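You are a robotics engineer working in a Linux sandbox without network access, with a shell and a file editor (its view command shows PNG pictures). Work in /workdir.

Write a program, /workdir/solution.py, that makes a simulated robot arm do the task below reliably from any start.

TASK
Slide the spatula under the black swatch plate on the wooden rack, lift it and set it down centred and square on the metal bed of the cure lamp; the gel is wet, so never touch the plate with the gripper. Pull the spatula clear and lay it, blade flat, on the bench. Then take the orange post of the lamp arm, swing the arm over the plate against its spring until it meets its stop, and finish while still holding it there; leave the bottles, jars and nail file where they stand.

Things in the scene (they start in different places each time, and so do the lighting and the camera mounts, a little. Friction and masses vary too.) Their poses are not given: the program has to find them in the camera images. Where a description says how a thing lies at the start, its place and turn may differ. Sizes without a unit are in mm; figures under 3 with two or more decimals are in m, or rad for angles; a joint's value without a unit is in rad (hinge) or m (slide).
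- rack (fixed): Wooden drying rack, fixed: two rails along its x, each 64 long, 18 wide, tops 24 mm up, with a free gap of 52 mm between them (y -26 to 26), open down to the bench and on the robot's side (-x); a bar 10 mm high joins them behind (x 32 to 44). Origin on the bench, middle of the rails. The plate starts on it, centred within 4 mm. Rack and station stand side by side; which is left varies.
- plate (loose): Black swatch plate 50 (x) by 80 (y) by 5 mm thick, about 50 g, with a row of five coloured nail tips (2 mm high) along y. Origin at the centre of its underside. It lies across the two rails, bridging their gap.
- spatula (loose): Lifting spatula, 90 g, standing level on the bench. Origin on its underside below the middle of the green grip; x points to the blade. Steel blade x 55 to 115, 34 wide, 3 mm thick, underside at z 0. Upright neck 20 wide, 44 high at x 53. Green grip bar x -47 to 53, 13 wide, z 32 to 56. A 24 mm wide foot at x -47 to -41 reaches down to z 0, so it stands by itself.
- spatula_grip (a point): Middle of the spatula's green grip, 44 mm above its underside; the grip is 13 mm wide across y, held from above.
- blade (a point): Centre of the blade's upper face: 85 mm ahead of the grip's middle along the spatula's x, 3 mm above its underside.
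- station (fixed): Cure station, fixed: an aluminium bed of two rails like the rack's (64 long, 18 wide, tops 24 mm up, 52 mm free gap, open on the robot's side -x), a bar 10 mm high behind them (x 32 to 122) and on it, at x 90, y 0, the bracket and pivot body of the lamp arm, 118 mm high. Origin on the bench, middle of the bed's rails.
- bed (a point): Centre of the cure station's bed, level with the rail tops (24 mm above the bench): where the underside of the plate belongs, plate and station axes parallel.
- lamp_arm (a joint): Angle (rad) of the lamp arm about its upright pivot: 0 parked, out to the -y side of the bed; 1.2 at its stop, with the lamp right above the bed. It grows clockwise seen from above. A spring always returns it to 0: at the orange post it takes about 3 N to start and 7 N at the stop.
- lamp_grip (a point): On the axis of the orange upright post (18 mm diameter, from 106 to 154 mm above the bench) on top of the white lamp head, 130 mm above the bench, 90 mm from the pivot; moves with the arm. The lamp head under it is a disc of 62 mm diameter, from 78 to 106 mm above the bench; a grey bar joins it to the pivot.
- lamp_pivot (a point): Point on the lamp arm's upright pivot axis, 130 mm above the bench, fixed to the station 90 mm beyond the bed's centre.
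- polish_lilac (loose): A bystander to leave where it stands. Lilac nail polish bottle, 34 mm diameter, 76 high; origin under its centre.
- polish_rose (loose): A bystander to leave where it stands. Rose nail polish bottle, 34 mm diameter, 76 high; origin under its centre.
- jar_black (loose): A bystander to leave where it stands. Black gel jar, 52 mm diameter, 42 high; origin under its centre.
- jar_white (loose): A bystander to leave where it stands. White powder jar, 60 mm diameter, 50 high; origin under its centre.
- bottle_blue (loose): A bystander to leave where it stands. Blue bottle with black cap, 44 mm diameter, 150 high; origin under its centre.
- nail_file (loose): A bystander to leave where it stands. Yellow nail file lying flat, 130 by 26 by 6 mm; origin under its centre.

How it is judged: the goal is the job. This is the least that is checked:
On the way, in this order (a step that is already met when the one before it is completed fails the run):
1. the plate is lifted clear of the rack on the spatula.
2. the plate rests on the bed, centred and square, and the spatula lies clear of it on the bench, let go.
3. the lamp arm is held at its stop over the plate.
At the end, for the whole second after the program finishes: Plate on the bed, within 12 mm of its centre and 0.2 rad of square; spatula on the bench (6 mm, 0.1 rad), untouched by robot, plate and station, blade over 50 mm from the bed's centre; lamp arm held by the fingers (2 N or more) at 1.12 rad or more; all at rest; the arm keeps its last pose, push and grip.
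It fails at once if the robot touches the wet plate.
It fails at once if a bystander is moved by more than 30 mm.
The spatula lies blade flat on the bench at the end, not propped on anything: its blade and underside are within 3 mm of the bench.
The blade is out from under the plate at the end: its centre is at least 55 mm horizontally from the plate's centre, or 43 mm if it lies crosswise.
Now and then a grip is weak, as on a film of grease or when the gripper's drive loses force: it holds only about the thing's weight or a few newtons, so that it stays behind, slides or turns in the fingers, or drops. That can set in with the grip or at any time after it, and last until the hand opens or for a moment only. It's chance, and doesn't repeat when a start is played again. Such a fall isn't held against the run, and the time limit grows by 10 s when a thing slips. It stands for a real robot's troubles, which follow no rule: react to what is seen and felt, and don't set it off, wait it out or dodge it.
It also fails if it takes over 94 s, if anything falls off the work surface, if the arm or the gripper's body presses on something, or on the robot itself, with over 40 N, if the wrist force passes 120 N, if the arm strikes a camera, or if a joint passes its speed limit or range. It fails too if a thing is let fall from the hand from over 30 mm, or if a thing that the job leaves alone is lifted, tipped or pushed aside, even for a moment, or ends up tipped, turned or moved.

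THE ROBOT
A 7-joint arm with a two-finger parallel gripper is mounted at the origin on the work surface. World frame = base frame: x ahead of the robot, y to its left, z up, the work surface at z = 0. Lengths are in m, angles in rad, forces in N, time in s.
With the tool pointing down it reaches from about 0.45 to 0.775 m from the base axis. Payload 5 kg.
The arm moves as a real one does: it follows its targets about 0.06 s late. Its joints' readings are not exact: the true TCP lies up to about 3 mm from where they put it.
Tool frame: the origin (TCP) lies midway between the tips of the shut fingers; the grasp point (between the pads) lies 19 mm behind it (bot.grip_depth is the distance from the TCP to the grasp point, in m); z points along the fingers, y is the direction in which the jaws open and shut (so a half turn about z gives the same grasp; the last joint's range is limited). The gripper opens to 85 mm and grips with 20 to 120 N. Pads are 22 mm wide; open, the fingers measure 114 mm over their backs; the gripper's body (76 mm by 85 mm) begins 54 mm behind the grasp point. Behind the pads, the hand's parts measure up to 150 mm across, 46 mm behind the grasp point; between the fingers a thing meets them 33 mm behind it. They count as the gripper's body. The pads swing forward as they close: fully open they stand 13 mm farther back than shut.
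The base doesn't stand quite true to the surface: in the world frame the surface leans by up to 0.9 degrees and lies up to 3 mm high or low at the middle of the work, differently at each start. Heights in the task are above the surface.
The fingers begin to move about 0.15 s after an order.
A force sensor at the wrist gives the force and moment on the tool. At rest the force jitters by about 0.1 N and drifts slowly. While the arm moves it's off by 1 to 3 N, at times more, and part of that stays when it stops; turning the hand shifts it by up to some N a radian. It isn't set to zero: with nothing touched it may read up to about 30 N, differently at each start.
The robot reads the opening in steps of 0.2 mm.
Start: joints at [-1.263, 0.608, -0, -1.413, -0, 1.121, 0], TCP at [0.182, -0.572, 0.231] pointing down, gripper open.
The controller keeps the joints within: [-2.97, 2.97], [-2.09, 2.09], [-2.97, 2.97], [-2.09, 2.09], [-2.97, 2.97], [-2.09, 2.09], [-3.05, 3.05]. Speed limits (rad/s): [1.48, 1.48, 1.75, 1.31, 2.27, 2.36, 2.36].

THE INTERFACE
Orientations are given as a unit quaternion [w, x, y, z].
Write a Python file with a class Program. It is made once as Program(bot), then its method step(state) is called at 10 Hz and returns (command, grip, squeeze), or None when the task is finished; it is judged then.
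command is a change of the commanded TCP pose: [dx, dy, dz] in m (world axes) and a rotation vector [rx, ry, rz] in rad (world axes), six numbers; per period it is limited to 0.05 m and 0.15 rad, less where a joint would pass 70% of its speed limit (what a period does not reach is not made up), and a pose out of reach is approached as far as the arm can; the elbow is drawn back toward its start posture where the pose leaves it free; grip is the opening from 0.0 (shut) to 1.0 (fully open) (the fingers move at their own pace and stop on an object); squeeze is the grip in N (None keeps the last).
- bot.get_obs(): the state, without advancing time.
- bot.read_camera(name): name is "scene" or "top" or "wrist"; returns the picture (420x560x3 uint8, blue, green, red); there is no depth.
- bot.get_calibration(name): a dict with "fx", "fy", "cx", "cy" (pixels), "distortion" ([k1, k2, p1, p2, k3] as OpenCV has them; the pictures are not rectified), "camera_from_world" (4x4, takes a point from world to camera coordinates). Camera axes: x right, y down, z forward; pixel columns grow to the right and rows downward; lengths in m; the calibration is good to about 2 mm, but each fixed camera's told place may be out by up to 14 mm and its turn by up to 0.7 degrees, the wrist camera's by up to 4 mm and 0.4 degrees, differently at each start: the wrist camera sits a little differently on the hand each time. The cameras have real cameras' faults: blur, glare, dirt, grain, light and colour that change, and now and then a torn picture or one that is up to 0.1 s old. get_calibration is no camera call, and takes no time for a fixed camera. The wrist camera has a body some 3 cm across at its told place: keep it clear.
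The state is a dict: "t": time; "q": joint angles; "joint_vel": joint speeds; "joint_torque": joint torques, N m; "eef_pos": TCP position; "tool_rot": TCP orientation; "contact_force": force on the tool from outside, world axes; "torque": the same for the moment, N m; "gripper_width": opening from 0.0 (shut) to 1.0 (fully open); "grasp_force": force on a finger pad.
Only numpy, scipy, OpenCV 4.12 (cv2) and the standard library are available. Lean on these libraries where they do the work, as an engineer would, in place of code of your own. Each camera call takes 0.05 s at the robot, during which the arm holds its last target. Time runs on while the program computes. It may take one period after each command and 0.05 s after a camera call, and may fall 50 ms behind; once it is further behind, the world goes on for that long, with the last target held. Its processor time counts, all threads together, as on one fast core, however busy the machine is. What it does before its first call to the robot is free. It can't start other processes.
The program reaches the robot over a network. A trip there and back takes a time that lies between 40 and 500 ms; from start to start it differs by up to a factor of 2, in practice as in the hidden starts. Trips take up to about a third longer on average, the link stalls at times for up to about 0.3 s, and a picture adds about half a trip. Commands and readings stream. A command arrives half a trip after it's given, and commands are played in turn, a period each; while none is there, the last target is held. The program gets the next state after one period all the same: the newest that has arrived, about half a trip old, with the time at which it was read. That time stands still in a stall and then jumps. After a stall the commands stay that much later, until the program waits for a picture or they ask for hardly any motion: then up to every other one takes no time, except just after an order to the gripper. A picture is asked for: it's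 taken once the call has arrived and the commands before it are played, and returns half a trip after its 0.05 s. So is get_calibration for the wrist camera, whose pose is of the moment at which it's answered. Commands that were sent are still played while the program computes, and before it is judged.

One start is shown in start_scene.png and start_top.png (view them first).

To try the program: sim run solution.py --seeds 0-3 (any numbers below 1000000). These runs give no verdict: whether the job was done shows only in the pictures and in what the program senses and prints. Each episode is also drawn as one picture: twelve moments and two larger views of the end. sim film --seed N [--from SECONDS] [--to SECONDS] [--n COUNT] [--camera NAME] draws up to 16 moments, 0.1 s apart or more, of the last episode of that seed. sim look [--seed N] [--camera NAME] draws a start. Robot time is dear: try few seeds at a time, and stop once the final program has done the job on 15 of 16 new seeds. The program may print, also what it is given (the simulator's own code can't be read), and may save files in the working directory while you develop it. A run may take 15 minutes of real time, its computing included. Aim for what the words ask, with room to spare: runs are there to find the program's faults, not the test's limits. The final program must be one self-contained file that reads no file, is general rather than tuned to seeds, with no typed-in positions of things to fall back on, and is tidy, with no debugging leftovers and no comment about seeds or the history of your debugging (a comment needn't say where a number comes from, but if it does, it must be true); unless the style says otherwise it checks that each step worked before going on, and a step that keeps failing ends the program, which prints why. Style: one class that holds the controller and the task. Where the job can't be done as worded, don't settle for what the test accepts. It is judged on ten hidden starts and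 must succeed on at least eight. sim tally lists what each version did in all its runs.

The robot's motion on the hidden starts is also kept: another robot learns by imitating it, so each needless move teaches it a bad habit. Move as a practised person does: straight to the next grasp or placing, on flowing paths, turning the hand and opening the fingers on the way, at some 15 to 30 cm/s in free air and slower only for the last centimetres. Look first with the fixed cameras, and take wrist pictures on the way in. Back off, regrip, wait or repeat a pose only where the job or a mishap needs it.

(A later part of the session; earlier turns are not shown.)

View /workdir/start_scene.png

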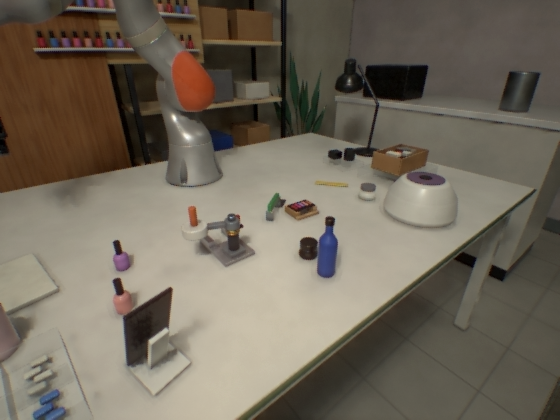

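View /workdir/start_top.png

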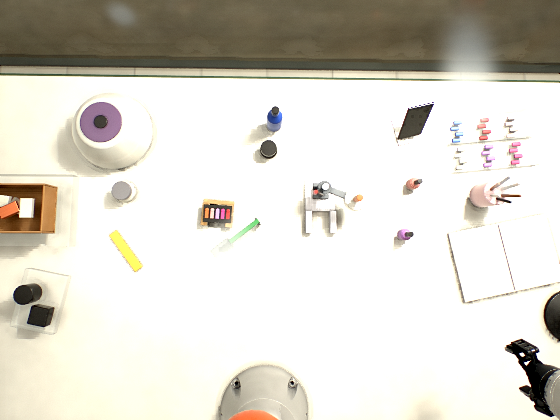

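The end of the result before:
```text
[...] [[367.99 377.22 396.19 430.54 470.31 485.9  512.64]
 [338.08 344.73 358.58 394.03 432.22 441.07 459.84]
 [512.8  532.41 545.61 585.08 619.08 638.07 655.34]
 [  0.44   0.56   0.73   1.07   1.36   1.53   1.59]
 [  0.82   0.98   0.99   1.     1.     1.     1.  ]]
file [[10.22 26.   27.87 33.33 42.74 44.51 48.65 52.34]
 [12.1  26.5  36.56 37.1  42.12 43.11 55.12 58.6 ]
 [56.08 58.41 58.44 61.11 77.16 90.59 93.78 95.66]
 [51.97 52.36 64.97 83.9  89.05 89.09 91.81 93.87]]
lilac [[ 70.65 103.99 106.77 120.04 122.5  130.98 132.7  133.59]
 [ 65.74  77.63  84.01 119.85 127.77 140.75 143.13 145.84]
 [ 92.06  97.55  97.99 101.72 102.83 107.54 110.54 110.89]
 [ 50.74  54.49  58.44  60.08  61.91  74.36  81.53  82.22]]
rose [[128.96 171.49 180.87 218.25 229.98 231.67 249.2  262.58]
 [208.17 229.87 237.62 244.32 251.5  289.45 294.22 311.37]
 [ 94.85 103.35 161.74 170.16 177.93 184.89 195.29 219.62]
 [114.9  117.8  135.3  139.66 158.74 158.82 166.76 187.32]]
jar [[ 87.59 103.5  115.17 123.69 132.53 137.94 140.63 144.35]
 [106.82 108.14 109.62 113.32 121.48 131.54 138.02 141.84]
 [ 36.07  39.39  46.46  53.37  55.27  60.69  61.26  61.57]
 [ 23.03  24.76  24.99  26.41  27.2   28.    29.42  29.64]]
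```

```bash
cd /workdir; cat > solution.py <<'E'
"""Move a wet swatch plate from its rack to the cure lamp on a spatula, then hold the lamp over it.

Cameras, hand, bench and things are nodes of a small scene graph whose errors share one Kalman
filter. Each picture corrects it by fitting the things' known shapes to the picture's edges. The
task is a generator that yields one command a period and checks each step by sight or by feel.

The hand frame sits at the TCP with z up the fingers and x toward the wrist camera. A "key" is a
pose written as x, y, z, roll, pitch, yaw.
"""
from collections import namedtuple
from itertools import product

import cv2
import numpy as np
from scipy.ndimage import convolve1d, gaussian_filter1d, maximum_filter
from scipy.spatial.transform import Rotation

cv2.setNumThreads(1)

MM = 1e-3
PERIOD = 0.1
X, Y, Z, ROLL, PITCH, YAW = range(6)

# The arm and its gripper.
SHOULDER, UPPER_ARM, FOREARM, WRIST_TO_TCP = 0.36, 0.42, 0.40, 0.2994
NEAREST, FARTHEST = 0.418, 0.80  # shoulder-to-wrist distances that keep the elbow off its limits
JOINT_SPEEDS = 0.6 * np.array([1.48, 1.48, 1.75, 1.31, 2.27, 2.36, 2.36])
JAW_SPAN = 85 * MM
FAST, CARRY, SLOW, GENTLE, TURN_SPEED = 0.28, 0.17, 0.08, 0.04, 1.3
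BLEND = np.hanning(7) / 3
OPENING, SQUEEZE, BUMP = 36 * MM, 40.0, 18.0

# The job. Places along the spatula count from its origin, heights from the bench.
BAR_WIDTH, POST_WIDTH, BLADE_TOP, RAIL_TOP = 13 * MM, 18 * MM, 3 * MM, 24 * MM
GRASP_X, GRASP_Z = 30 * MM, 46 * MM  # near the balance point of spatula and plate
LOAD_X, TIP_X = 89 * MM, 115 * MM
SLIDE_Z, SKIM_Z, CARRY_Z = 11 * MM, 20 * MM, 35 * MM
MOUTH_X = -42 * MM  # the blade's tip just outside the rails
LAMP_RADIUS, LAMP_STOP, POST_GRASP_Z = 90 * MM, 1.2, 118 * MM

# Doubts, in mm and mrad.
HAND_DOUBT = (0.7, 0.7, 0.7, 1, 1, 1)
FIXED = (1.5, 1.5, 1.5, 5, 5, 15)
SLID = (6, 6, 0.5, 3, 3, 80)
SLIPPED = (8, 0.3, 8, 3, 120, 3)
FALLEN = (6, 6, 10, 80, 100, 80)

# ---------------------------------------------------------------- shapes, in mm
# Every part is an upright convex prism. Its cue says how its outline shows in a picture.
Part = namedtuple("Part", "outline low high cue")
Shape = namedtuple("Shape", "planes starts points tangents faces cues smooth")
View = namedtuple("View", "camera matrix distortion layers slopes fields floors")
CUES = ("edge", "dark", "light", "green", "warm", "blue", "yellow", "pink")
POST_X, POST_Y = 90 - 90 * np.cos(LAMP_STOP), -90 * np.sin(LAMP_STOP)


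def box(x0, x1, y0, y1, low, high, cue=None):
    return Part(np.array([(x0, y0), (x1, y0), (x1, y1), (x0, y1)], float), low, high, cue)


def disc(x, y, radius, low, high, cue=None):
    angles = np.arange(16) * np.pi / 8
    return Part(np.c_[x + radius * np.cos(angles), y + radius * np.sin(angles)], low, high, cue)


def turned(part, angle, x, y):
    c, s = np.cos(angle), np.sin(angle)
    return part._replace(outline=part.outline @ [[c, s], [-s, c]] + (x, y))


def rails(cue):
    return [box(-32, 32, 26, 44, 0, 24, cue), box(-32, 32, -44, -26, 0, 24, cue)]


def hand_parts(opening):
    inner, wide = opening / 2, 64 + opening / 8
    parts = [box(-38, 38, -43, 43, 73, 165)]
    for side in (-1, 1):
        parts += [box(-12, 12, *sorted((side * inner, side * (inner + 16))), 0, 42),
                  box(-19, 19, *sorted((side * inner, side * (inner + 36))), 42, 62),
                  box(-19, 19, *sorted((side * inner, side * wide)), 62, 110)]
    return parts


def build(parts, spacing=4.0):
    """Turn parts into their bounding planes and into points along their edges, in m."""
    planes, starts, rows = [], [], []
    up = np.array([0.0, 0.0, 1.0])
    for outline, low, high, cue in parts:
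        sides = np.roll(outline, -1, 0) - outline
        normals = np.c_[sides[:, 1], -sides[:, 0], np.zeros(len(sides))] / np.hypot(*sides.T)[:, None]
        starts.append(len(planes))
        planes += [(*n, -MM * n[:2] @ p) for n, p in zip(normals, outline)]
        planes += [(*up, -MM * high), (*-up, MM * low)]
        rounded = len(outline) > 4
        for i, (p, side) in enumerate(zip(outline, sides)):
            for a, b, other, smooth in (((*p, high), (*p + side, high), up, False),
                                        ((*p, low), (*p + side, low), -up, False),
                                        ((*p, low), (*p, high), normals[i - 1], rounded)):
                span = np.subtract(b, a)
                length = np.linalg.norm(span)
                count = max(round(length / spacing), rounded)
                rows += [(MM * (a + span * (k + 0.5) / count), span / length, (normals[i], other),
                          CUES.index(cue) if cue else -1, smooth) for k in range(count)]
    return Shape(np.array(planes), starts, *map(np.array, zip(*rows)))


SHAPES = {name: build(parts) for name, parts in {
    "rack": rails("warm") + [box(32, 44, -44, 44, 0, 10, "warm")],
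    "plate": [box(-25, 25, -40, 40, 0, 5, "dark")]
    + [box(-15, 14, y - 4.5, y + 4.5, 5, 7, "light") for y in 14.5 * np.arange(-2, 3)],
    "spatula": [box(-47, 53, -6.5, 6.5, 32, 56, "green"), box(55, 115, -17, 17, 0, 3, "edge"),
                box(51, 55, -10, 10, 0, 44, "edge"), box(-47, -41, -12, 12, 0, 32)],
    "station": rails("edge") + [
        box(32, 122, -44, 44, 0, 10, "edge"), box(70, 110, -20, 20, 10, 22), disc(90, 0, 13, 22, 84),
        disc(90, 0, 18, 84, 106, "edge"), disc(90, 0, 9, 106, 118, "edge"), box(68, 90, 17, 29, 70, 104),
        turned(box(-60, -17, -9, 9, 90, 102, "edge"), LAMP_STOP, 90, 0),
        disc(POST_X, POST_Y, 31, 78, 106, "edge"), disc(POST_X, POST_Y, 9, 106, 154, "warm")],
    "jar": [disc(0, 0, 26, 0, 42, "dark")],
    "bottle": [disc(0, 0, 22, 0, 100, "blue"), disc(0, 0, 16, 100, 150)],
    "file": [box(-65, 65, -13, 13, 0, 6, "yellow")],
}.items()}
HANDS = [build(hand_parts(opening), 14.0) for opening in range(0, 91, 6)]
NODES = ("bench", "hand", "wrist", "top", "scene", *SHAPES)

# For the search of a whole picture: a coloured mark on each thing (its cue, size and place), how
# many such patches and which turns to try, and the doubt around each try.
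MARKS = {
    "plate": ("pink", 25, (0, -15, 7), 7, (-0.3, 0, 0.3), (3, 5, 0, 0, 0, 60)),
    "spatula": ("green", 20, (3, 0, 50), 2, np.arange(20) * np.pi / 10, (16, 2, 0, 0, 0, 60)),
    "station": ("warm", 18, (POST_X, POST_Y, 140), 4, (-0.3, -0.1, 0.1, 0.3), (4, 4, 0, 0, 0, 40)),
    "jar": ("dark", 52, (0, 0, 35), 4, (0,), (4, 4, 0, 0, 0, 0)),
    "bottle": ("blue", 44, (0, 0, 60), 2, (0,), (7, 7, 0, 0, 0, 0)),
    "file": ("yellow", 30, (0, 0, 6), 1, np.arange(10) * np.pi / 10, (18, 2, 0, 0, 0, 60)),
}
MIN_SHARE = 0.45  # of a thing's edge points that must lie on edges of the picture


# ---------------------------------------------------------------- geometry
def frames(keys):
    keys = np.asarray(keys, float)
    poses = np.zeros(keys.shape[:-1] + (4, 4))
    poses[..., :3, :3] = Rotation.from_euler("xyz", keys[..., 3:]).as_matrix()
    poses[..., :3, 3], poses[..., 3, 3] = keys[..., :3], 1
    return poses


def frame(x=0.0, y=0.0, z=0.0, roll=0.0, pitch=0.0, yaw=0.0):
    return frames((x, y, z, roll, pitch, yaw))


def key_of(pose):
    return np.r_[pose[:3, 3], Rotation.from_matrix(pose[:3, :3]).as_euler("xyz")]


def moved(pose, twist):
    """The pose shifted and turned in its own axes."""
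    step = np.eye(4)
    step[:3, :3], step[:3, 3] = cv2.Rodrigues(twist[3:])[0], twist[:3]
    return pose @ step


def twist_between(start, end):
    step = np.linalg.inv(start) @ end
    return np.r_[step[:3, 3], Rotation.from_matrix(step[:3, :3]).as_rotvec()]


def wrap(angle):
    return (angle + np.pi) % (2 * np.pi) - np.pi


def apply(pose, points):
    return points @ pose[..., :3, :3].swapaxes(-1, -2) + pose[..., None, :3, 3]


def covariance(doubt):
    return np.diag(np.square(np.multiply(doubt, MM)))


def gap(shape, points, far=0.04):
    """A lower bound on each point's distance from the shape, up to `far`; negative inside it."""
    out = np.full(points.shape[:-1], far)
    near = ((points > shape.points.min(0) - far) & (points < shape.points.max(0) + far)).all(-1)
    if near.any():
        heights = shape.planes[:, :3] @ points[near].T + shape.planes[:, 3:]
        out[near] = np.min([part.max(0) for part in np.split(heights, shape.starts[1:])], 0)
    return np.minimum(out, far)


def hidden(shape, points, eye, margin):
    """Whether the shape, grown by the margin, lies between each point and the eye."""
    height = points @ shape.planes[:, :3].T + shape.planes[:, 3] - margin
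    rate = (eye - points) @ shape.planes[:, :3].T + 1e-12
    crossing = -height / rate
    enter = np.maximum.reduceat(np.where(rate < 0, crossing, 0), shape.starts, 1)
    leave = np.minimum.reduceat(np.where(rate > 0, crossing, 1), shape.starts, 1)
    return (np.maximum(enter, 0) < np.minimum(leave, 1)).any(1)


def posture(hands):
    """Joint angles with the elbow upright, and the shoulder-to-wrist distance, for hand poses."""
    x, y, z = (hands[:, :3, 3] + WRIST_TO_TCP * hands[:, :3, 2] - (0, 0, SHOULDER)).T
    span = np.sqrt(x * x + y * y + z * z)
    base = np.arctan2(y, x)
    elbow = np.arccos(np.clip((span ** 2 - UPPER_ARM ** 2 - FOREARM ** 2) / (2 * UPPER_ARM * FOREARM), -1, 1))
    shoulder = np.arctan2(np.hypot(x, y), z) - np.arctan2(FOREARM * np.sin(elbow), UPPER_ARM + FOREARM * np.cos(elbow))
    forearm = Rotation.from_euler("ZY", np.c_[base, shoulder + elbow])
    wrist = (forearm.inv() * Rotation.from_matrix(hands[:, :3, :3] * (-1, 1, -1))).as_euler("ZYZ")
    return np.c_[base, shoulder, 0 * base, -elbow, wrist], span


def strain(hands):
    """How far (m) each hand pose lies outside the arm's comfortable reach; 0 inside it."""
    joints, span = posture(hands)
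    return np.max([0 * span, NEAREST - span, span - FARTHEST, 0.1 * (0.25 - joints[:, 5]),
                   0.1 * (joints[:, 5] - 2.0), 0.1 * (np.abs(joints[:, 4]) - 1.4)], 0)


def hand_key(pose):
    """The key of a hand pose, its yaw on the turn that the last joint can reach."""
    key, joints = key_of(pose), posture(pose[None])[0][0]
    key[YAW] += 2 * np.pi * np.round((joints[0] - joints[6] - key[YAW]) / (2 * np.pi))
    return key


# ---------------------------------------------------------------- pictures
def make_view(camera, picture, calibration):
    """Split a picture into one layer for each cue, with the layers' gradients."""
    white = np.maximum(np.percentile(picture[::6, ::6].reshape(-1, 3), 60, axis=0), 20).astype(np.float32)
    b, g, r = cv2.split(cv2.GaussianBlur(picture.astype(np.float32), (0, 0), 0.7) / white)
    value = np.maximum(np.maximum(b, g), r)
    layers = ((b + g + r) / 3, -value, value, g - np.maximum(r, b), r - (g + b) / 2, b - (r + g) / 2,
              np.minimum(r, g) - b, (r + b) / 2 - g)
    slopes, fields, floors = [], [], []
    for layer in layers[:-1]:
        gx, gy = (cv2.Sobel(layer, cv2.CV_32F, *axis, scale=1 / 8) for axis in ((1, 0), (0, 1)))
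        size = cv2.magnitude(gx, gy)
        floors.append(0.008 + 2.5 * float(np.median(size[::6, ::6])))
        slopes.append(cv2.merge((gx, gy)))
        size += floors[-1]
        fields.append(cv2.GaussianBlur(cv2.merge((gx / size, gy / size)), (3, 3), 0))
    c = calibration
    matrix = np.array([[c["fx"], 0, c["cx"]], [0, c["fy"], c["cy"]], [0, 0, 1]])
    return View(camera, matrix, np.asarray(c["distortion"], float), layers, slopes, fields, np.array(floors))


def project(view, pose, points):
    """Pixels of a thing's points, given its pose in the camera, and their rates per twist of it."""
    pixels, rates = cv2.projectPoints(apply(pose, points), np.zeros(3), np.zeros(3), view.matrix, view.distortion)
    shift = rates[:, 3:6].reshape(-1, 2, 3) @ pose[:3, :3]
    return pixels[:, 0], np.concatenate([shift, np.cross(points[:, None], shift)], 2)


def response(maps, cues, pixels, normals):
    """How well the gradients at the pixels (points x trials x 2) fit each point's edge."""
    out = np.empty(pixels.shape[:2], np.float32)
    for cue in np.unique(cues):
        rows = cues == cue
        slope = cv2.remap(maps[cue], pixels[rows].astype(np.float32, copy=False), None, cv2.INTER_LINEAR)
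        nx, ny = normals[rows].T.astype(np.float32)[..., None]
        across = -(slope[..., 0] * nx + slope[..., 1] * ny)
        along = np.abs(slope[..., 0] * ny - slope[..., 1] * nx)
        out[rows] = np.maximum((np.abs(across) if CUES[cue] == "edge" else across) - 0.5 * along, 0)
    return out


class Mishap(Exception):
    """A step went wrong and may be tried again."""


class Failure(Exception):
    """The job cannot go on."""


class Program:
    def __init__(self, bot):
        self.bot = bot
        self.state = self.key = self.zero = None
        self.opening, self.guard, self.held = JAW_SPAN, BUMP, None
        self.trail = []
        self.calibrations = {}
        self.parent, self.local = {}, {}
        self.cov = np.zeros((6 * len(NODES), 6 * len(NODES)))
        self.task = self.run()

    def step(self, state):
        self.state = state
        try:
            return next(self.task, None)
        except Failure as failure:
            print(f"Stopped: {failure}")
            return None

    # ------------------------------------------------------------ the task
    def run(self):
        self.survey()
        yield from self.retry(self.move_plate, self.recover_spatula, 5)
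        yield from self.retry(self.swing_lamp, self.recover_lamp, 3)
        print("Done: the plate is on the bed and the lamp is held at its stop.")

    def retry(self, job, recover, tries):
        for attempt in range(tries):
            try:
                if attempt:
                    yield from recover()
                yield from job()
                return
            except Mishap as mishap:
                print(f"{self.state['t']:.1f} s: {mishap}")
                reason = mishap
        raise Failure(f"{job.__name__} failed {tries} times, lastly because {reason}")

    def survey(self):
        """Find everything with the fixed cameras."""
        self.calibrations = {name: self.bot.get_calibration(name) for name in ("top", "scene", "wrist")}
        self.sync()
        self.put("bench", None, frame(x=0.6), (0, 0, 2, 8, 8, 0))
        for name, calibration in self.calibrations.items():
            pose = np.linalg.inv(calibration["camera_from_world"])
            if name == "wrist":
                self.put(name, "hand", np.linalg.inv(self.pose("hand")) @ pose, (2.3, 2.3, 2.3, 4, 4, 4))
            else:
                self.put(name, None, pose, (8, 8, 8, 7, 7, 7))
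        for _ in range(3):
            views = [self.picture(name) for name in ("top", "scene")]
            for view, name in product(views, MARKS):
                if name not in self.local and (view.camera == "top" or name in ("plate", "spatula", "station")):
                    self.find(view, name, RAIL_TOP * (name == "plate"))
            missing = {"plate", "spatula", "station"} - self.local.keys()
            if not missing:
                break
        else:
            raise Failure(f"cannot find the {' and the '.join(sorted(missing))}")
        self.put("rack", "plate", frame(z=-RAIL_TOP), (2.5, 2.5, 0.1, 1, 1, 30))
        self.seat("rack", "bench", 0)
        self.track(views[0], "rack")
        self.orient_spatula(views)

    def move_plate(self):
        if self.plate_placed() and self.spatula_laid():
            return
        yield from self.take_spatula()
        if self.parent["plate"] != "spatula" and not self.plate_placed():
            yield from self.scoop()
        if self.parent["plate"] == "spatula":
            yield from self.deliver()
        yield from self.lay_down(self.pose("station") @ frame(MOUTH_X - TIP_X))

    def take_spatula(self):
        """Grasp the spatula. Where only an awkward grasp is free, move it into the open first."""
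        for height in (0.15, 0.06):
            yield from self.approach_spatula(height)
            grasp, usable = self.choose_grasp()
            above = [(hand_key(grasp @ frame(z=back)), speed) for back, speed in ((0.7 * height, FAST), (0.02, FAST))]
            yield from self.follow(above + [(hand_key(grasp), SLOW)])
            yield from self.close(BAR_WIDTH, "spatula")
            self.seat("spatula", "hand")
            if usable:
                return
            yield from self.lay_down(self.pose("rack") @ frame(MOUTH_X - TIP_X))
        raise Mishap("no grasp of the spatula suits the job")

    def approach_spatula(self, height):
        """Go above the spatula and measure it there, turning round if it points the other way."""
        self.opening = OPENING
        for _ in range(3):
            hover = hand_key(self.choose_grasp()[0] @ frame(z=height))
            yield from self.follow(self.route(self.leave(), hover, FAST))
            view = yield from self.look()
            self.track_fixtures(view)
            flipped = self.orient_spatula([view])
            seen = self.track(view, "spatula", SLID) or self.find(view, "spatula", 0, FALLEN)
            if seen and not flipped and abs(hand_key(self.choose_grasp()[0])[YAW] - hover[YAW]) < 0.5:
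                return
        raise Mishap("the wrist camera does not find the spatula")

    def choose_grasp(self):
        """The best free hand pose on the grip, and whether the job can be done with that grasp."""
        spatula = self.pose("spatula")
        spatula = spatula @ frame(roll=-key_of(spatula)[ROLL])
        loads = np.array([self.pose(name) @ frame(-LOAD_X, z=SLIDE_Z) for name in ("rack", "station")])
        body, best = self.body(OPENING), (np.inf,)
        for lean, x in product((0, 0.25, -0.25, 0.5, -0.5, 0.7, -0.7), np.linspace(GRASP_X, -GRASP_X, 5)):
            hold = frame(x, 0, GRASP_Z + 4 * MM * abs(lean), pitch=lean) @ frame(z=-self.bot.grip_depth)
            usable = lean == 0 and x >= 0 and not strain(loads @ hold).any()
            cost = (GRASP_X - x) / 0.06 + 2 * abs(lean) + 3 * (not usable)
            if cost < best[0]:
                way = spatula @ hold @ frames(np.outer((0, 0.02, 0.04, 0.07, 0.1), np.eye(6)[Z]))
                room = min(c.min() for name, c in self.clearances(way, body).items() if name != "spatula")
                cost += max(0, 7 * MM - room) / MM + strain(way).max() / MM
                best = min(best, (cost, spatula @ hold, usable), key=lambda option: option[0])
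        if best[0] > 25:
            raise Failure("the hand has no room to take the spatula")
        return best[1:]

    def scoop(self):
        """Slide the blade under the plate and lift it off its rails."""
        support = self.support("plate")
        mouth = self.holding(self.lane(support) @ frame(MOUTH_X - 5 * MM - TIP_X, z=SKIM_Z))
        yield from self.follow(self.route(self.leave(), mouth, FAST))
        yield from self.check("spatula", "plate", support)
        lane = self.lane(support)
        depth = min((np.linalg.inv(lane) @ self.pose("plate"))[X, 3] - LOAD_X, 32 * MM - TIP_X)
        yield from self.follow([(self.holding(lane @ frame(MOUTH_X + 5 * MM - TIP_X, z=SLIDE_Z)), SLOW),
                                (self.holding(lane @ frame(depth - 0.015, z=SLIDE_Z)), SLOW),
                                (self.holding(lane @ frame(depth, z=SLIDE_Z)), GENTLE)], stop=False)
        yield from self.lift_plate()

    def lift_plate(self):
        start = self.spatula_pose()
        yield from self.follow([(self.holding(start @ frame(z=CARRY_Z - SLIDE_Z)), GENTLE)], before=self.load_plate)
        yield from self.check("spatula", "plate")

    def deliver(self):
        """Carry the plate to the bed and lower the blade away from under it."""
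        side = np.sign(self.pose("plate", "station")[Y, 3])
        beside = self.pose("station") @ frame(-0.015 - LOAD_X, 0.09 * side, CARRY_Z)
        yield from self.follow(self.route(self.leave(), self.holding(beside), CARRY))
        yield from self.check("spatula", "plate", "station")
E
python3 - <<'E'
s=open('/workdir/solution.py').read()
s=s[:s.index("    def scoop(self):")]
s+='''    def scoop(self):
        """Slide the blade under the plate and lift it off its rails."""
        support = self.support()
        mouth = self.holding(self.lane(support) @ frame(MOUTH_X - 5 * MM - TIP_X, z=SKIM_Z))
        yield from self.follow(self.route(self.leave(), mouth, FAST))
        yield from self.check("spatula", "plate", support)
        lane = self.lane(support)
        depth = min((np.linalg.inv(lane) @ self.pose("plate"))[X, 3] - LOAD_X, 31 * MM - TIP_X)
        yield from self.lift_plate(lane @ frame(depth), [
            (self.holding(lane @ frame(MOUTH_X + 5 * MM - TIP_X, z=SLIDE_Z)), SLOW),
            (self.holding(lane @ frame(depth - 0.012, z=SLIDE_Z)), SLOW),
            (self.holding(lane @ frame(depth, z=SLIDE_Z)), GENTLE)])

    def lift_plate(self, place, lead):
        """Raise the spatula over its place under the plate and see that the plate rides on it."""
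        yield from self.follow(lead + [(self.holding(place @ frame(z=CARRY_Z)), GENTLE)])
        self.seat("plate", "spatula", BLADE_TOP)
        yield from self.check("spatula", "plate")

    def deliver(self):
        """Carry the plate to the bed and lower the blade away from under it."""
        side = np.sign(self.pose("plate", "station")[Y, 3])
        beside = self.pose("station") @ frame(-0.015 - LOAD_X, 0.09 * side, CARRY_Z)
        yield from self.follow(self.route(self.leave(), self.holding(beside), CARRY))
        yield from self.check("spatula", "plate", "station")
        for _ in range(2):
            load = key_of(self.local["plate"])
            place = self.pose("station") @ frame(yaw=-np.clip(load[YAW], -0.1, 0.1)) @ frame(-load[X], -load[Y])
            aside = (np.linalg.inv(self.pose("station")) @ place @ frame(LOAD_X))[Y, 3]
            place = place @ frame(y=np.clip(aside, -4 * MM, 4 * MM) - aside)
            yield from self.follow([(self.holding(place @ frame(z=CARRY_Z - 2 * MM)), CARRY),
                                    (self.holding(place @ frame(z=SLIDE_Z)), GENTLE)])
            self.seat("plate", "bench", RAIL_TOP)
            yield from self.check("spatula", "plate", "station")
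            if self.plate_placed():
                return
            place = self.lane("station") @ frame(self.pose("spatula", "station")[X, 3])
            yield from self.lift_plate(place, [(self.holding(place @ frame(z=SLIDE_Z)), GENTLE)])
        raise Mishap("the plate does not come to lie centred on the bed")

    def lay_down(self, wish):
        """Stand the spatula on the bench at the free place nearest the wished one, and let go."""
        place = self.parking(wish)
        speed = CARRY if self.parent["plate"] == "spatula" else FAST
        legs = self.route(self.leave(), self.holding(place @ frame(z=SLIDE_Z)), speed)
        yield from self.follow(legs + [(self.holding(place), GENTLE)])
        for _ in range(10):
            yield from self.settle()
            if self.force()[Z] > 2.5:
                break
            yield from self.follow([(self.key - 1.2 * MM * np.eye(6)[Z], GENTLE)], blend=False)
        else:
            raise Mishap("the spatula does not meet the bench")
        yield from self.release()

    def release(self):
        self.seat("spatula", "bench", 0)
        self.held, self.opening = None, OPENING
        yield from self.wait(lambda: self.width() > BAR_WIDTH + 8 * MM, "the fingers do not open")

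    def recover_spatula(self):
        """After a slip or a bump: put the spatula down if it is still held, and look where things are."""
        self.held, self.guard = None, np.inf
        yield from self.back_off()
        if self.parent["spatula"] == "hand":
            if self.width() > BAR_WIDTH / 2:
                yield from self.put_back()
            else:
                self.seat("spatula", "bench", 0)
        self.opening, self.guard = OPENING, BUMP
        spatula = key_of(self.pose("spatula"))
        hover = hand_key(frame(*spatula[:2], 0.18, yaw=spatula[YAW]) @ frame(GRASP_X))
        yield from self.follow(self.route(self.leave(), hover, FAST))
        for _ in range(3):
            view = yield from self.look()
            if self.find(view, "spatula", 0, FALLEN) and self.locate_plate(view):
                return
        raise Failure("the spatula or the plate has fallen where it cannot be taken up again")

    def put_back(self):
        """Lower a spatula that sits badly in the hand until it stands, and let go of it."""
        view = yield from self.look()
        self.track(view, "spatula", SLIPPED)
        self.guard = 2 * BUMP
        spatula = self.pose("spatula")
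        lowest = apply(self.pose("spatula", "bench"), SHAPES["spatula"].points)[:, Z].min()
        if lowest > CARRY_Z / 2:
            yield from self.lay_down(spatula)
        else:
            yield from self.follow([(self.key - lowest * np.eye(6)[Z], GENTLE)])
            yield from self.release()

    def locate_plate(self, view):
        """Find the plate again: on the blade, or on the rails of rack or station."""
        before = self.snapshot()
        if self.parent["plate"] != "spatula" and not self.in_view(view, "plate"):
            self.loosen("plate", SLID)
            return True
        if self.find(view, "plate", RAIL_TOP / 2, FALLEN):
            x, y, z = self.pose("plate", "spatula")[:3, 3]
            if abs(x - LOAD_X) < 0.025 and abs(y) < 0.016 and z < 0.012:
                self.seat("plate", "spatula", BLADE_TOP)
                return True
            x, y, z = self.pose("plate", self.support())[:3, 3]
            if abs(x) < 0.03 and abs(y) < 0.016 and abs(z - RAIL_TOP) < 0.009:
                self.seat("plate", "bench", RAIL_TOP)
                return True
        self.restore(before)
        return False

    def swing_lamp(self):
        """Take the post, with one pad behind it, and swing it round until the stop is felt."""
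        self.opening = 42 * MM
        yield from self.follow(self.route(self.leave(), self.on_post(0, 0.18), FAST))
        yield from self.check("station", "plate")
        if not self.plate_placed(2):
            raise Failure("the plate has moved off the middle of the bed")
        yield from self.follow([(self.on_post(0.01, 0.165), FAST), (self.on_post(0.01), 1.5 * SLOW)])
        yield from self.close(POST_WIDTH, "post")
        self.guard = 3 * BUMP
        angle = LAMP_STOP - 0.03
        yield from self.follow([(self.on_post(a), 0.1 if a < 1 else GENTLE) for a in np.linspace(0.05, angle, 24)])
        pushes = []
        for _ in range(12):
            yield from self.settle()
            pushes.append(-self.force() @ frames(self.key)[:3, Y])
            if pushes[-1] > pushes[0] + 3:
                return
            angle += 0.012
            yield from self.follow([(self.on_post(angle), GENTLE)], blend=False)
        raise Mishap("the lamp arm's stop is not felt")

    def on_post(self, angle, height=POST_GRASP_Z):
        """The hand's key on the lamp's post at an angle of the lamp arm."""
        return hand_key(self.pose("station") @ frame(LAMP_RADIUS, z=height, yaw=LAMP_STOP - angle) @ frame(-LAMP_RADIUS))

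    def recover_lamp(self):
        """Lead the lamp arm back to where it parks and let go, so that its spring cannot slam it."""
        held, self.held, self.guard = self.held, None, np.inf
        yield from self.back_off()
        if held:
            angle = LAMP_STOP - key_of(self.pose("hand", "station"))[YAW]
            yield from self.follow([(self.on_post(a), 0.1) for a in np.linspace(angle, 0, 24)])
        self.opening = 42 * MM
        yield from self.wait(lambda: self.width() > POST_WIDTH + 8 * MM, "the fingers do not open")
        yield from self.follow([(np.r_[self.key[:2], 0.18, self.key[3:]], FAST)])
        self.guard = BUMP

    # ------------------------------------------------------------ checks and places
    def check(self, *names):
        """Take a wrist picture and make sure that the named things are where they should be."""
        for _ in range(3):
            view = yield from self.look()
            before, grip = self.snapshot(), self.local["spatula"]
            slack = {"spatula": SLIPPED, "plate": SLID}
            missing = [name for name in names if not self.track(view, name, slack.get(name, FIXED))]
            if self.held == "spatula":
                ends = np.array([(-0.047, 0, 0), (TIP_X, 0, 0)])
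                if np.linalg.norm(apply(grip, ends) - apply(self.local["spatula"], ends), axis=1).max() > 7 * MM:
                    raise Mishap("the spatula has slipped in the fingers")
            if not missing:
                return
            self.restore(before)
        raise Mishap(f"the {missing[0]} is not where it should be")

    def plate_placed(self, leeway=1):
        key = key_of(self.pose("plate", "station"))
        return self.parent["plate"] == "bench" and np.hypot(*key[:2]) < 5 * MM * leeway and abs(key[YAW]) < 0.09 * leeway

    def spatula_laid(self):
        """Whether the spatula stands level on the bench, away from plate and station."""
        key = key_of(self.pose("spatula", "bench"))
        blade = (self.pose("spatula", "station") @ frame(0.085))[:2, 3]
        room = min(gap(SHAPES[name], apply(self.pose("spatula", name), SHAPES["spatula"].points)).min()
                   for name in self.solids("spatula").keys() - {"hand"})
        return abs(key[Z]) < 4 * MM and np.abs(key[ROLL:YAW]).max() < 0.06 and np.hypot(*blade) > 0.062 and room > 3 * MM

    def support(self, name="plate"):
        return min(("rack", "station"), key=lambda other: np.hypot(*self.pose(name, other)[:2, 3]))

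    def lane(self, support):
        """The frame of a support, shifted and turned toward the plate as far as its gap allows."""
        plate = key_of(self.pose("plate", support))
        return self.pose(support) @ frame(y=np.clip(plate[Y], -3.5 * MM, 3.5 * MM), yaw=np.clip(plate[YAW], -0.03, 0.03))

    def holding(self, spatula):
        """The hand's key for a pose of the spatula, dipping the blade where level is too near the base."""
        dips = frames(np.outer(np.linspace(0, 0.3, 61), np.eye(6)[PITCH]))
        hands = spatula @ frame(TIP_X) @ dips @ frame(-TIP_X) @ self.pose("hand", "spatula")
        return hand_key(hands[np.argmin(strain(hands))])

    def parking(self, wish):
        """The pose nearest the wished one where the spatula stands free and can be grasped again."""
        wish = key_of(np.linalg.inv(self.pose("bench")) @ wish) * (1, 1, 0, 0, 0, 1)
        shifts = np.array(list(product(np.arange(-8, 9) * 0.015, np.arange(-10, 11) * 0.015, [0], [0], [0],
                                       np.arange(-6, 7) * 0.2)))
        places = self.pose("bench") @ frames(wish + shifts)
        holds = self.pose("hand", "spatula"), frame(GRASP_X, 0, GRASP_Z - self.bot.grip_depth)
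        costs = 0.08 * np.abs(shifts[:, YAW]) + sum(
            np.linalg.norm((places - self.pose("bench") @ frames(wish)) @ (x, 0, 0, 1), axis=1) for x in (GRASP_X, TIP_X))
        good = (strain(places @ holds[0]) == 0) & (strain(places @ holds[1]) == 0)
        for name in ("rack", "station"):
            good &= np.linalg.norm(places @ (0.085, 0, 0, 1) - self.pose(name)[:, 3], axis=1) > 0.068
        places = places[good][np.argsort(costs[good])]
        body = np.vstack([apply(holds[0], self.body(OPENING)), apply(holds[1], self.body(OPENING, False))])
        for start in range(0, len(places), 30):
            free = np.min(list(self.clearances(places[start:start + 30], body).values()), 0) > 8 * MM
            if free.any():
                return places[start + np.argmax(free)]
        raise Failure("there is no free place for the spatula")

    # ------------------------------------------------------------ paths
    def body(self, opening, loaded=True):
        """Points that outline the hand, its camera and what it carries, in the hand frame."""
        ball = np.array([p for p in product((-1, 0, 1), repeat=3) if any(p)])
        points = [HANDS[round(opening / 0.006)].points,
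                  self.local["wrist"][:3, 3] + 0.018 * ball / np.linalg.norm(ball, axis=1)[:, None]]
        return np.vstack(points + [apply(self.pose(name, "hand"), SHAPES[name].points[::3])
                                   for name in ("spatula", "plate") if loaded and "hand" in self.chain(name)])

    def clearances(self, poses, body):
        """For each thing that is not carried, its distance from the body at each of the poses."""
        return {name: gap(shape, apply(np.linalg.inv(self.pose(name)) @ poses, body)).min(1)
                for name, shape in SHAPES.items() if name in self.local and "hand" not in self.chain(name)}

    def leave(self):
        """The legs that bring hand or spatula out of close quarters, ahead of a free move."""
        if self.parent["spatula"] != "hand":
            low = self.key[Z] < 0.07
            return [(hand_key(frames(self.key) @ frame(z=0.07 - self.key[Z])), CARRY)] if low else []
        self.put("hand", None, frames(self.key), HAND_DOUBT)
        support = self.support("spatula")
        tip = key_of(self.pose("spatula", support) @ frame(TIP_X))
        between = MOUTH_X + 5 * MM < tip[X] < 0.05 and abs(tip[Y]) < 0.02 and abs(tip[YAW]) < 0.6
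        if between and self.parent["plate"] != "spatula":
            lane = self.pose(support) @ frame(z=SLIDE_Z)
            return [(self.holding(lane @ frame(*tip[:2], yaw=tip[YAW]) @ frame(-TIP_X)), GENTLE),
                    (self.holding(lane @ frame(MOUTH_X - TIP_X)), 1.5 * SLOW)]
        rise = (CARRY_Z if between else SKIM_Z) - tip[Z]
        return [(self.key + rise * np.eye(6)[Z], SLOW)] if rise > 3 * MM else []

    def route(self, lead, goal, speed):
        """The lead's legs and then the shortest, lowest curve to the goal that stays clear and in reach."""
        start = lead[-1][0] if lead else self.key
        u = np.linspace(0, 1, 21)[:, None]
        bezier = np.hstack([(1 - u) ** 3, 3 * u * (1 - u) ** 2, 3 * u * u * (1 - u), u ** 3])
        ramp = bezier[:, 2:].sum(1, keepdims=True)
        swerves = [(0, 0)] + [(r * np.cos(a), r * np.sin(a)) for r in (0.05, 0.11, 0.2) for a in np.arange(8) * np.pi / 4]
        options = []
        for lift, swerve, both in product((0, 0.025, 0.05, 0.09, 0.22), swerves, (0, 1)):
            top = max(start[Z], goal[Z]) + lift
            curve = bezier @ [start[:3], (*start[:2] + swerve, top), (*goal[:2] + np.multiply(swerve, both), top), goal[:3]]
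            cost = np.linalg.norm(np.diff(curve, axis=0), axis=1).sum() + 2 * lift + 0.2 * np.hypot(*swerve)
            options += [(cost + extra, curve, turn) for extra, turn in ((0, ramp), (0.02, ramp ** 3), (0.02, 1 - (1 - ramp) ** 3))]
        body, best = self.body(self.width() if self.held else self.opening), (np.inf,)
        for cost, curve, turn in sorted(options, key=lambda option: option[0]):
            if cost > best[0]:
                break
            keys = np.hstack([curve, start[3:] + turn * (goal[3:] - start[3:])])
            poses = frames(keys)
            for room in (-strain(poses), *self.clearances(poses, body).values()):
                cost += 30 * np.maximum(min(0.015, room[0], room[-1]) - 1.5 * MM - room, 0).sum()
            best = min(best, (cost, keys), key=lambda option: option[0])
        return lead + [(key, speed) for key in best[1][1:]]

    def follow(self, legs, blend=True):
        """Move through (key, speed) legs within the joints' speeds, rounding corners, start and stop."""
        keys = np.array([self.key] + [key for key, _ in legs])
        fine = np.linspace(0, len(legs), 4 * len(legs) + 1)
        keys = np.column_stack([np.interp(fine, np.arange(len(keys)), column) for column in keys.T])
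        steps = np.diff(keys, axis=0)
        times = np.max([np.linalg.norm(steps[:, :3], axis=1) / np.repeat([speed for _, speed in legs], 4),
                        np.linalg.norm(steps[:, 3:], axis=1) / TURN_SPEED,
                        (np.abs(wrap(np.diff(posture(frames(keys))[0], axis=0))) / JOINT_SPEEDS).max(1)], 0)
        times = np.r_[0, np.cumsum(times + 1e-9)]
        count, pad = int(np.ceil(times[-1] / PERIOD)), 2 * blend
        clock = np.arange(-pad, count + pad + 1) * times[-1] / count
        path = np.column_stack([np.interp(clock, times, column) for column in keys.T])
        for key in (convolve1d(path, BLEND, axis=0, mode="nearest") if blend else path)[1:]:
            yield from self.tick(key)

    # ------------------------------------------------------------ acting and feeling
    def tick(self, key):
        """Send one period's command, then watch the grip and the wrist force."""
        turn = Rotation.from_euler("xyz", key[3:]) * Rotation.from_euler("xyz", self.key[3:]).inv()
        command, self.key = np.r_[key[:3] - self.key[:3], turn.as_rotvec()], key
        yield command, self.opening / JAW_SPAN, SQUEEZE
        self.trail.append((self.hand(), self.force()))
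        if self.held and abs(self.width() - {"spatula": BAR_WIDTH, "post": POST_WIDTH}[self.held]) > 6 * MM:
            raise Mishap(f"the {self.held} has slipped out of the grip")
        if np.linalg.norm(self.force()) > self.guard:
            raise Mishap("the hand has bumped into something")

    def wait(self, done, trouble):
        for _ in range(30):
            yield from self.tick(self.key)
            if done():
                return
        raise Mishap(trouble)

    def settle(self):
        """Wait until the readings show that the commands sent have been played."""
        sent = self.state["t"]
        for _ in range(12):
            yield from self.tick(self.key)
            there = np.linalg.norm(self.hand()[:3, 3] - self.key[:3]) < 0.4 * MM
            if (there or self.state["t"] > sent + 0.9) and np.abs(self.state["joint_vel"]).max() < 0.02:
                return

    def close(self, width, name):
        self.opening = 0.0
        yield from self.wait(lambda: self.state["grasp_force"] > SQUEEZE / 2 or self.width() < width / 2,
                             f"the fingers do not get a firm hold of the {name}")
        if abs(self.width() - width) > 4 * MM:
            raise Mishap(f"the fingers have missed the {name}")
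        self.held = name

    def back_off(self):
        """Stop, and if the hand presses on something, return to where it was still free."""
        yield from self.settle()
        free = [pose for pose, force in self.trail if np.linalg.norm(force) < BUMP / 3]
        if np.linalg.norm(self.force()) > BUMP and free:
            yield from self.follow([(hand_key(free[-1]), SLOW)])
            yield from self.settle()
        self.put("hand", None, self.hand(), HAND_DOUBT)

    def hand(self):
        pose = np.eye(4)
        pose[:3, :3] = Rotation.from_quat(self.state["tool_rot"], scalar_first=True).as_matrix() * (1, -1, -1)
        pose[:3, 3] = self.state["eef_pos"]
        return pose

    def width(self):
        return self.state["gripper_width"] * JAW_SPAN

    def force(self):
        return np.asarray(self.state["contact_force"]) - self.zero

    def sync(self):
        """With the arm at rest, take its pose and the idle wrist force from the newest readings."""
        self.state = self.bot.get_obs()
        self.put("hand", None, self.hand(), HAND_DOUBT)
        key = key_of(self.hand())
        if self.key is not None:
            key[YAW] = self.key[YAW] + wrap(key[YAW] - self.key[YAW])
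        self.key, self.zero = key, np.array(self.state["contact_force"])

    def picture(self, camera):
        return make_view(camera, self.bot.read_camera(camera), self.calibrations[camera])

    def look(self):
        for _ in range(2):
            yield from self.tick(self.key)
        view = self.picture("wrist")
        self.sync()
        return view

    # ------------------------------------------------------------ the scene graph and its filter
    def slot(self, name):
        return slice(6 * NODES.index(name), 6 * NODES.index(name) + 6)

    def chain(self, name):
        return [name] + self.chain(self.parent[name]) if name else []

    def pose(self, name, base=None):
        if base:
            return np.linalg.inv(self.pose(base)) @ self.pose(name)
        return self.pose(self.parent[name]) @ self.local[name] if name else np.eye(4)

    def snapshot(self):
        return dict(self.local), dict(self.parent), self.cov.copy()

    def restore(self, snapshot):
        self.local, self.parent, self.cov = snapshot

    def jacobian(self, name, base):
        """How the nodes' errors move a node against a base, as a twist in the node's axes."""
        out = np.zeros((6, len(self.cov)))
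        for sign, nodes in ((1, self.chain(name)), (-1, self.chain(base))):
            for node in nodes:
                pose = self.pose(node, name)
                turn, lever = pose[:3, :3], np.cross(pose[:3, 3], pose[:3, :3].T).T
                out[:, self.slot(node)] += sign * np.block([[turn, lever], [np.zeros((3, 3)), turn]])
        return out

    def put(self, name, parent, local, doubt):
        self.parent[name], self.local[name] = parent, local
        self.cov[self.slot(name)] = self.cov[:, self.slot(name)] = 0
        self.loosen(name, doubt)

    def loosen(self, name, doubt):
        self.cov[self.slot(name), self.slot(name)] += covariance(doubt)

    def seat(self, name, parent, height=None):
        """Hand a thing over to a new parent: lying on it at a height, or else between its pads."""
        self.put("hand", None, frames(self.key), HAND_DOUBT)
        fixed = [Y, ROLL, YAW] if height is None else [Z, ROLL, PITCH]
        key, jacobian = key_of(self.pose(name, parent)), self.jacobian(name, parent)
        key[fixed], jacobian[fixed] = (height or 0, 0, 0), 0
        change = np.eye(len(self.cov))
        change[self.slot(name)] = jacobian
        self.cov = change @ self.cov @ change.T
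        self.parent[name], self.local[name] = parent, frames(key)
        self.loosen(name, (1, 0.3, 0.7, 4, 8, 4) if height is None else (0.7, 0.7, 0.2, 2, 2, 8))

    def correct(self, name, base, information, twist):
        """Kalman update with a measured twist of a node against a base."""
        jacobian = self.jacobian(name, base)
        cross = self.cov @ jacobian.T
        gain = cross @ np.linalg.solve(np.eye(6) + information @ jacobian @ cross, information)
        self.cov -= gain @ cross.T
        self.cov = (self.cov + self.cov.T) / 2
        for node in self.local:
            self.local[node] = moved(self.local[node], gain[self.slot(node)] @ twist)

    def belief(self, view, name):
        """A thing's pose in a camera, and the covariance of that pose."""
        jacobian = self.jacobian(name, view.camera)
        return self.pose(name, view.camera), jacobian @ self.cov @ jacobian.T

    # ------------------------------------------------------------ seeing
    def solids(self, but):
        things = {name: shape for name, shape in SHAPES.items() if name != but and name in self.local}
        return dict(things, hand=HANDS[round(self.width() / 0.006)])

    def edges(self, view, name, pose):
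        """A thing's edge points that show at this pose in the camera: points, cues, outward normals."""
        shape = SHAPES[name]
        eye = np.linalg.inv(pose)[:3, 3]
        seen = apply(pose, shape.points)
        facing = np.einsum("nij,nj->ni", shape.faces, eye - shape.points) > 0
        shows = (facing[:, 0] != facing[:, 1]) | facing[:, 0] & (shape.cues == 0) & ~shape.smooth
        keep = np.flatnonzero(shows & (shape.cues >= 0) & (np.abs(seen[:, :2]) < seen[:, 2:]).all(1))
        keep = keep[~hidden(shape, shape.points[keep], eye, -0.2 * MM)]
        for other, solid in self.solids(name).items():
            camera = self.pose(view.camera, other)
            keep = keep[~hidden(solid, apply(camera, seen[keep]), camera[:3, 3], (other == "hand") * 3 * MM)]
        if not len(keep):
            return np.zeros((0, 3)), keep, np.zeros((0, 2))
        pixels, rates = project(view, pose, shape.points[keep])
        along = np.einsum("nij,nj->ni", rates[..., :3], shape.tangents[keep])
        normals = along[:, ::-1] * (1, -1) / (np.hypot(*along.T)[:, None] + 1e-9)
        outward = np.einsum("nij,nj->ni", rates[..., :3], shape.faces[keep].sum(1))
        normals *= np.sign((normals * outward).sum(1))[:, None]
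        good = ((pixels > 4) & (pixels < np.subtract(view.layers[0].shape[::-1], 5))).all(1)
        good &= np.hypot(*along.T) > 0.3 * view.matrix[0, 0] / seen[keep, 2]
        return shape.points[keep[good]], shape.cues[keep[good]], normals[good]

    def in_view(self, view, name):
        return name in self.local and len(self.edges(view, name, self.pose(name, view.camera))[0]) > 60

    def scan(self, view, name, pose, cov):
        """Try a grid of poses along the three most doubtful directions; the best score and pose."""
        points, cues, normals = self.edges(view, name, pose)
        if len(points) < 20:
            return 0.0, pose
        few = np.random.default_rng(0).permutation(len(points))[:120]
        pixels, rates = project(view, pose, points[few])
        values, vectors = np.linalg.eigh(cov)
        root = vectors * np.sqrt(np.abs(values))
        _, spread, axes = np.linalg.svd((rates @ root).reshape(-1, 6) / np.sqrt(len(few)), full_matrices=False)
        counts = np.clip(np.ceil(2 * spread[:3]), 1, 12).astype(int)
        grid = np.stack(np.meshgrid(*(np.linspace(-3, 3, 2 * n + 1) for n in counts)), -1).reshape(-1, 3)
        grid = grid[(grid ** 2).sum(1) < 13]
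        twists = grid @ axes[:3] @ root.T
        trials = pixels.astype(np.float32)[:, None] + twists.astype(np.float32) @ rates.astype(np.float32).swapaxes(1, 2)
        weights = np.where(cues[few] == 0, 1.0, 2.0)
        scores = weights @ response(view.fields, cues[few], trials, normals[few]) / max(weights.sum(), 60)
        best = np.argmax(scores * (1 - 0.005 * (grid ** 2).sum(1)))
        return scores[best], moved(pose, twists[best])

    def refine(self, view, name, prior, cov, pose):
        """Pull a thing's edges onto the picture's; the share that fit, their information and twist."""
        twist = twist_between(prior, pose)
        for reach in (5.0, 3.5, 2.5, 2.0, 2.0):
            if reach > 3:
                points, cues, normals = self.edges(view, name, moved(prior, twist))
                if len(points) < 20:
                    return 0.0, None, None
            pixels, rates = project(view, moved(prior, twist), points)
            offsets = np.arange(-reach, reach + 0.1, 0.25)
            profile = response(view.slopes, cues, pixels[:, None] + offsets[:, None] * normals[:, None], normals)
            profile = gaussian_filter1d(profile, 1.5, axis=1, mode="nearest")
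            peaks = np.zeros(profile.shape)
            peaks[:, 1:-1] = profile[:, 1:-1] * (profile[:, 1:-1] > np.maximum(profile[:, :-2], profile[:, 2:]))
            best = np.argmax(peaks * np.exp(-(offsets / reach) ** 2), 1)
            strength, error = peaks[np.arange(len(best)), best] / view.floors[cues], offsets[best]
            rows = np.einsum("ni,nij->nj", normals, rates)
            weights = strength / (strength + 1) / (1 + (3 * error / reach) ** 2)
            weights *= np.where(cues == 0, 1.0, 2.0) / (0.5 + len(points) / 40)
            information = rows.T * weights @ rows
            pull = rows.T * weights @ (error + rows @ twist)
            twist = np.linalg.solve(np.eye(6) + cov @ information, cov @ pull)
        share = np.mean((strength > 0.5) & (np.abs(error) < 1.2))
        return share, information, np.linalg.lstsq(information, pull, rcond=1e-9)[0]

    def track(self, view, name, slack=FIXED, search=None):
        """Fit a thing, which may have moved by the slack, and correct the belief; whether it was there."""
        prior, cov = self.belief(view, name)
        wide = cov + covariance(slack)
        searches = [search] if search is not None else [cov + covariance(FIXED) / 4, wide]
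        fits = []
        for search in searches:
            fits.append(self.refine(view, name, prior, wide, self.scan(view, name, prior, search)[1]))
            if fits[-1][0] > 0.75:
                break
        share, information, twist = max(fits, key=lambda fit: fit[0])
        if share < MIN_SHARE:
            return False
        if twist @ np.linalg.solve(np.eye(6) + information @ cov, information) @ twist > 30:
            self.loosen(name, slack)
        self.correct(name, view.camera, information, twist)
        return True

    def track_fixtures(self, view):
        for name in ("plate", "rack", "station", "jar"):
            if self.in_view(view, name) and self.parent[name] == "bench":
                self.track(view, name)

    def orient_spatula(self, views):
        """The grip looks alike from both ends: turn the belief round if the blade shows at the other."""
        flip, before = frame(6 * MM, yaw=np.pi), self.snapshot()
        scores = []
        for _ in range(2):
            beliefs = [(view, *self.belief(view, "spatula")) for view in views]
            scores.append(sum(self.scan(view, "spatula", pose, cov + covariance(FIXED))[0] for view, pose, cov in beliefs))
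            self.flip("spatula", flip)
        self.restore(before)
        if scores[1] > scores[0]:
            self.flip("spatula", flip)
        return scores[1] > scores[0]

    def flip(self, name, half_turn):
        change = np.ones(len(self.cov))
        change[self.slot(name)] = (-1, -1, 1, -1, -1, 1)
        self.local[name], self.cov = self.local[name] @ half_turn, self.cov * np.outer(change, change)

    def spots(self, view, name, cue, size, height):
        """Patches of a cue's colour in the work area and off other things, strongest first, over the bench."""
        camera = self.pose(view.camera, "bench")
        blur = size * view.matrix[0, 0] * abs(camera[2, 2]) / (camera[2, 3] - height) / 4
        layer = view.layers[CUES.index(cue)]
        layer = np.maximum(layer, np.median(layer[::6, ::6]) - 0.1)
        layer = cv2.GaussianBlur(layer, (0, 0), blur) - cv2.blur(layer, (int(12 * blur) | 1,) * 2)
        v, u = np.nonzero((layer == maximum_filter(layer, int(6 * blur) | 1)) & (layer > 0.01))
        if not len(u):
            return []
        order = np.argsort(-layer[v, u])
        rays = cv2.undistortPoints(np.c_[u, v][order, None].astype(float), view.matrix, view.distortion)
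        rays = np.c_[rays[:, 0], np.ones(len(u))] @ camera[:3, :3].T
        points = camera[:3, 3] + rays * (height - camera[2, 3]) / rays[:, 2:]
        x, y, _ = apply(self.pose("bench"), points).T
        inside = (rays[:, 2] < 0) & (x > 0.25) & (np.hypot(x, y) < 0.95) & (np.abs(y) < 0.48)
        for other in self.solids(name).keys() - {"hand"} if name not in self.local else ():
            inside &= gap(SHAPES[other], apply(self.pose("bench", other), points)) > 6 * MM
        return points[inside]

    def find(self, view, name, height, slack=FIXED):
        """Search the whole picture for a thing that stands at about the given height over the bench."""
        cue, size, mark, count, yaws, doubt = MARKS[name]
        bench, mark = self.pose("bench", view.camera), np.multiply(mark, MM)
        tries = [self.scan(view, name, bench @ frame(*spot, yaw=yaw) @ frame(*-mark), covariance(doubt))
                 for spot in self.spots(view, name, cue, size * MM, mark[Z] + height)[:count] for yaw in yaws]
        before = self.snapshot()
        if tries:
            key = key_of(np.linalg.inv(bench) @ max(tries, key=lambda found: found[0])[1])
            self.put(name, "bench", frame(*key[:2], height, yaw=key[YAW]), (40, 40, 0.2, 2, 2, 200))
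            if self.track(view, name, slack, covariance(doubt) / 4):
                return True
        self.restore(before)
        return False
'''
open('/workdir/solution.py','w').write(s)
E
cat > dev/rec.py <<'E'

# ---- development recorder, appended to a copy of the solution
import pickle as _pk, time as _tm, os as _os
np.set_printoptions(precision=1,suppress=True,linewidth=200)
_Base=Program
class _Bot:
    def __init__(s,b,log): s.b=b; s.log=log; s.grip_depth=b.grip_depth
    def __getattr__(s,n):
        def f(*a):
            r=getattr(s.b,n)(*a); s.log.append((n,a,r)); return r
        return f
class Program(_Base):
    def __init__(s,bot):
        s.log=[]; s.fits=[]; s.name='dev/data/run_%d_%d.pkl'%(_tm.time()*10,_os.getpid()); s.notes=[]
        super().__init__(_Bot(bot,s.log))
    def step(s,st):
        t=_tm.process_time(); s.log.append(('state',(),st))
        try: r=super().step(st); r=s.inject(r)
        except Exception:
            import traceback; print(traceback.format_exc()); r=None
        g=s.task; stack=[]
        while g is not None and hasattr(g,'gi_code'): stack.append(g.gi_code.co_name); g=g.gi_yieldfrom
        s.log.append(('cmd',(None if s.key is None else s.key.copy(),stack,_tm.process_time()-t,s.zero),r))
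        if r is None:
            print('LOG',s.name,'| plate on bed',key_of(s.pose('plate','station'))*1000 if 'station' in s.local and 'plate' in s.local else None, '| end force',s.force(),'width %.1f'%(s.width()*1000))
            print(' '.join(s.notes))
            _pk.dump((s.log,s.fits),open(s.name,'wb'))
        return r
    def inject(s,r): return r
    def refine(s,*a):
        r=super().refine(*a); s.share=max(s.share,r[0]); return r
    def picture(s,c):
        s.notes.append('|%s'%c[0]); return super().picture(c)
    def track(s,v,n,*a):
        s.share=0; ok=super().track(v,n,*a); s.notes.append('%s%s%d'%(n[:2],'' if ok else '!',100*s.share))
        s.fits.append((sum(l[0]=='read_camera' for l in s.log),v.camera,n,ok,s.share,s.snapshot(),s.state)); return ok
E
cat > dev/go.sh <<'E'
#!/bin/bash
cd /workdir; cat solution.py dev/rec.py $2 > dev/traced.py; sim run dev/traced.py --seeds $1 | tee -a dev/runs.txt
E
chmod +x dev/go.sh
cat > dev/dry.py <<'E'
"""Kinematic dry run on the measured layouts with perfect perception: checks paths, reach, clearance."""
import sys,pickle,time; sys.path.insert(0,'.')
from solution import *
import glob
np.set_printoptions(precision=3,suppress=True,linewidth=200)
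sh,_=pickle.load(open(sorted(glob.glob('dev/data/probe*'))[0],'rb'))
class Bot: grip_depth=.0187
class Dry(Program):
    def survey(s):
        s.put('bench',None,frame(.6),FIXED);s.key=np.array([.182,-.572,.231,0,0,-1.263]);s.zero=np.zeros(3);s.put('hand',None,frames(s.key),FIXED)
        s.put('wrist','hand',frame(.0788,.0226,.143),FIXED)
        for n in SHAPES:
            if n in s.Q: k=key_of(s.Q[n]);s.put(n,'bench',frame(k[0]-.6,k[1],.024*(n=='plate'),yaw=k[5]),FIXED)
    def look(s):
        s.put('hand',None,frames(s.key),FIXED);s.looks+=1
        for _ in range(4): yield from s.tick(s.key)
    def track(s,*a): return True
    def track_fixtures(s,v): pass
    def orient_spatula(s,v): return False
    def hand(s): return frames(s.key)
    def force(s):
        f=np.zeros(3)
        if s.held=='spatula' and (frames(s.key)@s.local['spatula'])[2,3]<-.0005: f[2]=5
        if s.held=='post': f=-frames(s.key)[:3,1]*(7+5*(LAMP_STOP-(s.key[5]-key_of(s.pose('station'))[5])>1.2))
        return f
rows=pickle.load(open('dev/layouts.pkl','rb'));sel=[int(a) for a in sys.argv[1:]]
for sd,out,Q in rows:
    if sel and sd not in sel or 'spatula' not in Q: continue
    p=Dry(Bot());p.Q=Q;p.looks=0;t=0;w=1;worst={};cpu=0;st=0;keys=[];lift=0;r=0
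    import io,contextlib;f=io.StringIO()
    with contextlib.redirect_stdout(f):
      while r is not None:
        lamp=p.key is not None and p.key[2]>.1
        w=max(p.opening,.018 if lamp and p.held!='spatula' else .013)/.085
        c=time.process_time();r=p.step(dict(t=t,gripper_width=w,grasp_force=40*(p.opening==0),joint_vel=np.zeros(7)));t+=.1;cpu=max(cpu,time.process_time()-c)
        T=frames(p.key)[None];keys.append(p.key);st=max(st,strain(T)[0])
        if p.held=='spatula': lift=max(lift,(T[0]@p.local['spatula'])[2,3])
        if p.held!='post' and not(lamp and p.opening==0):
          for n,c in p.clearances(T,p.body(w*.085)).items():
            if n in('spatula','plate') : c=p.clearances(T,p.body(w*.085,False))[n]
            if n!='spatula' and c[0]<worst.get(n,(1,))[0]: worst[n]=(c[0],t)
    keys=np.array(keys);q=posture(frames(keys))[0]
    n=min(worst,key=lambda n:worst[n][0])
    print(sd,'t %.1f looks %d len %.2f lift %.0f strain %.1f q7 %.2f cpu %.2f clear %s %.1f@%.1f'%(t,p.looks,np.linalg.norm(np.diff(keys[:,:3],axis=0),axis=1).sum(),lift*1000,st*1000,np.abs(np.unwrap(q[:,6])).max(),cpu,n,worst[n][0]*1000,worst[n][1]),(key_of(p.pose('spatula','station'))[[0,1,5]]),f.getvalue().strip().replace('Done: the plate is on the bed and the lamp is held at its stop.','ok'))
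E
OMP_NUM_THREADS=1 python3 dev/dry.py $(seq 0 30) 37 55 64 78 82 130 134 148 156
```

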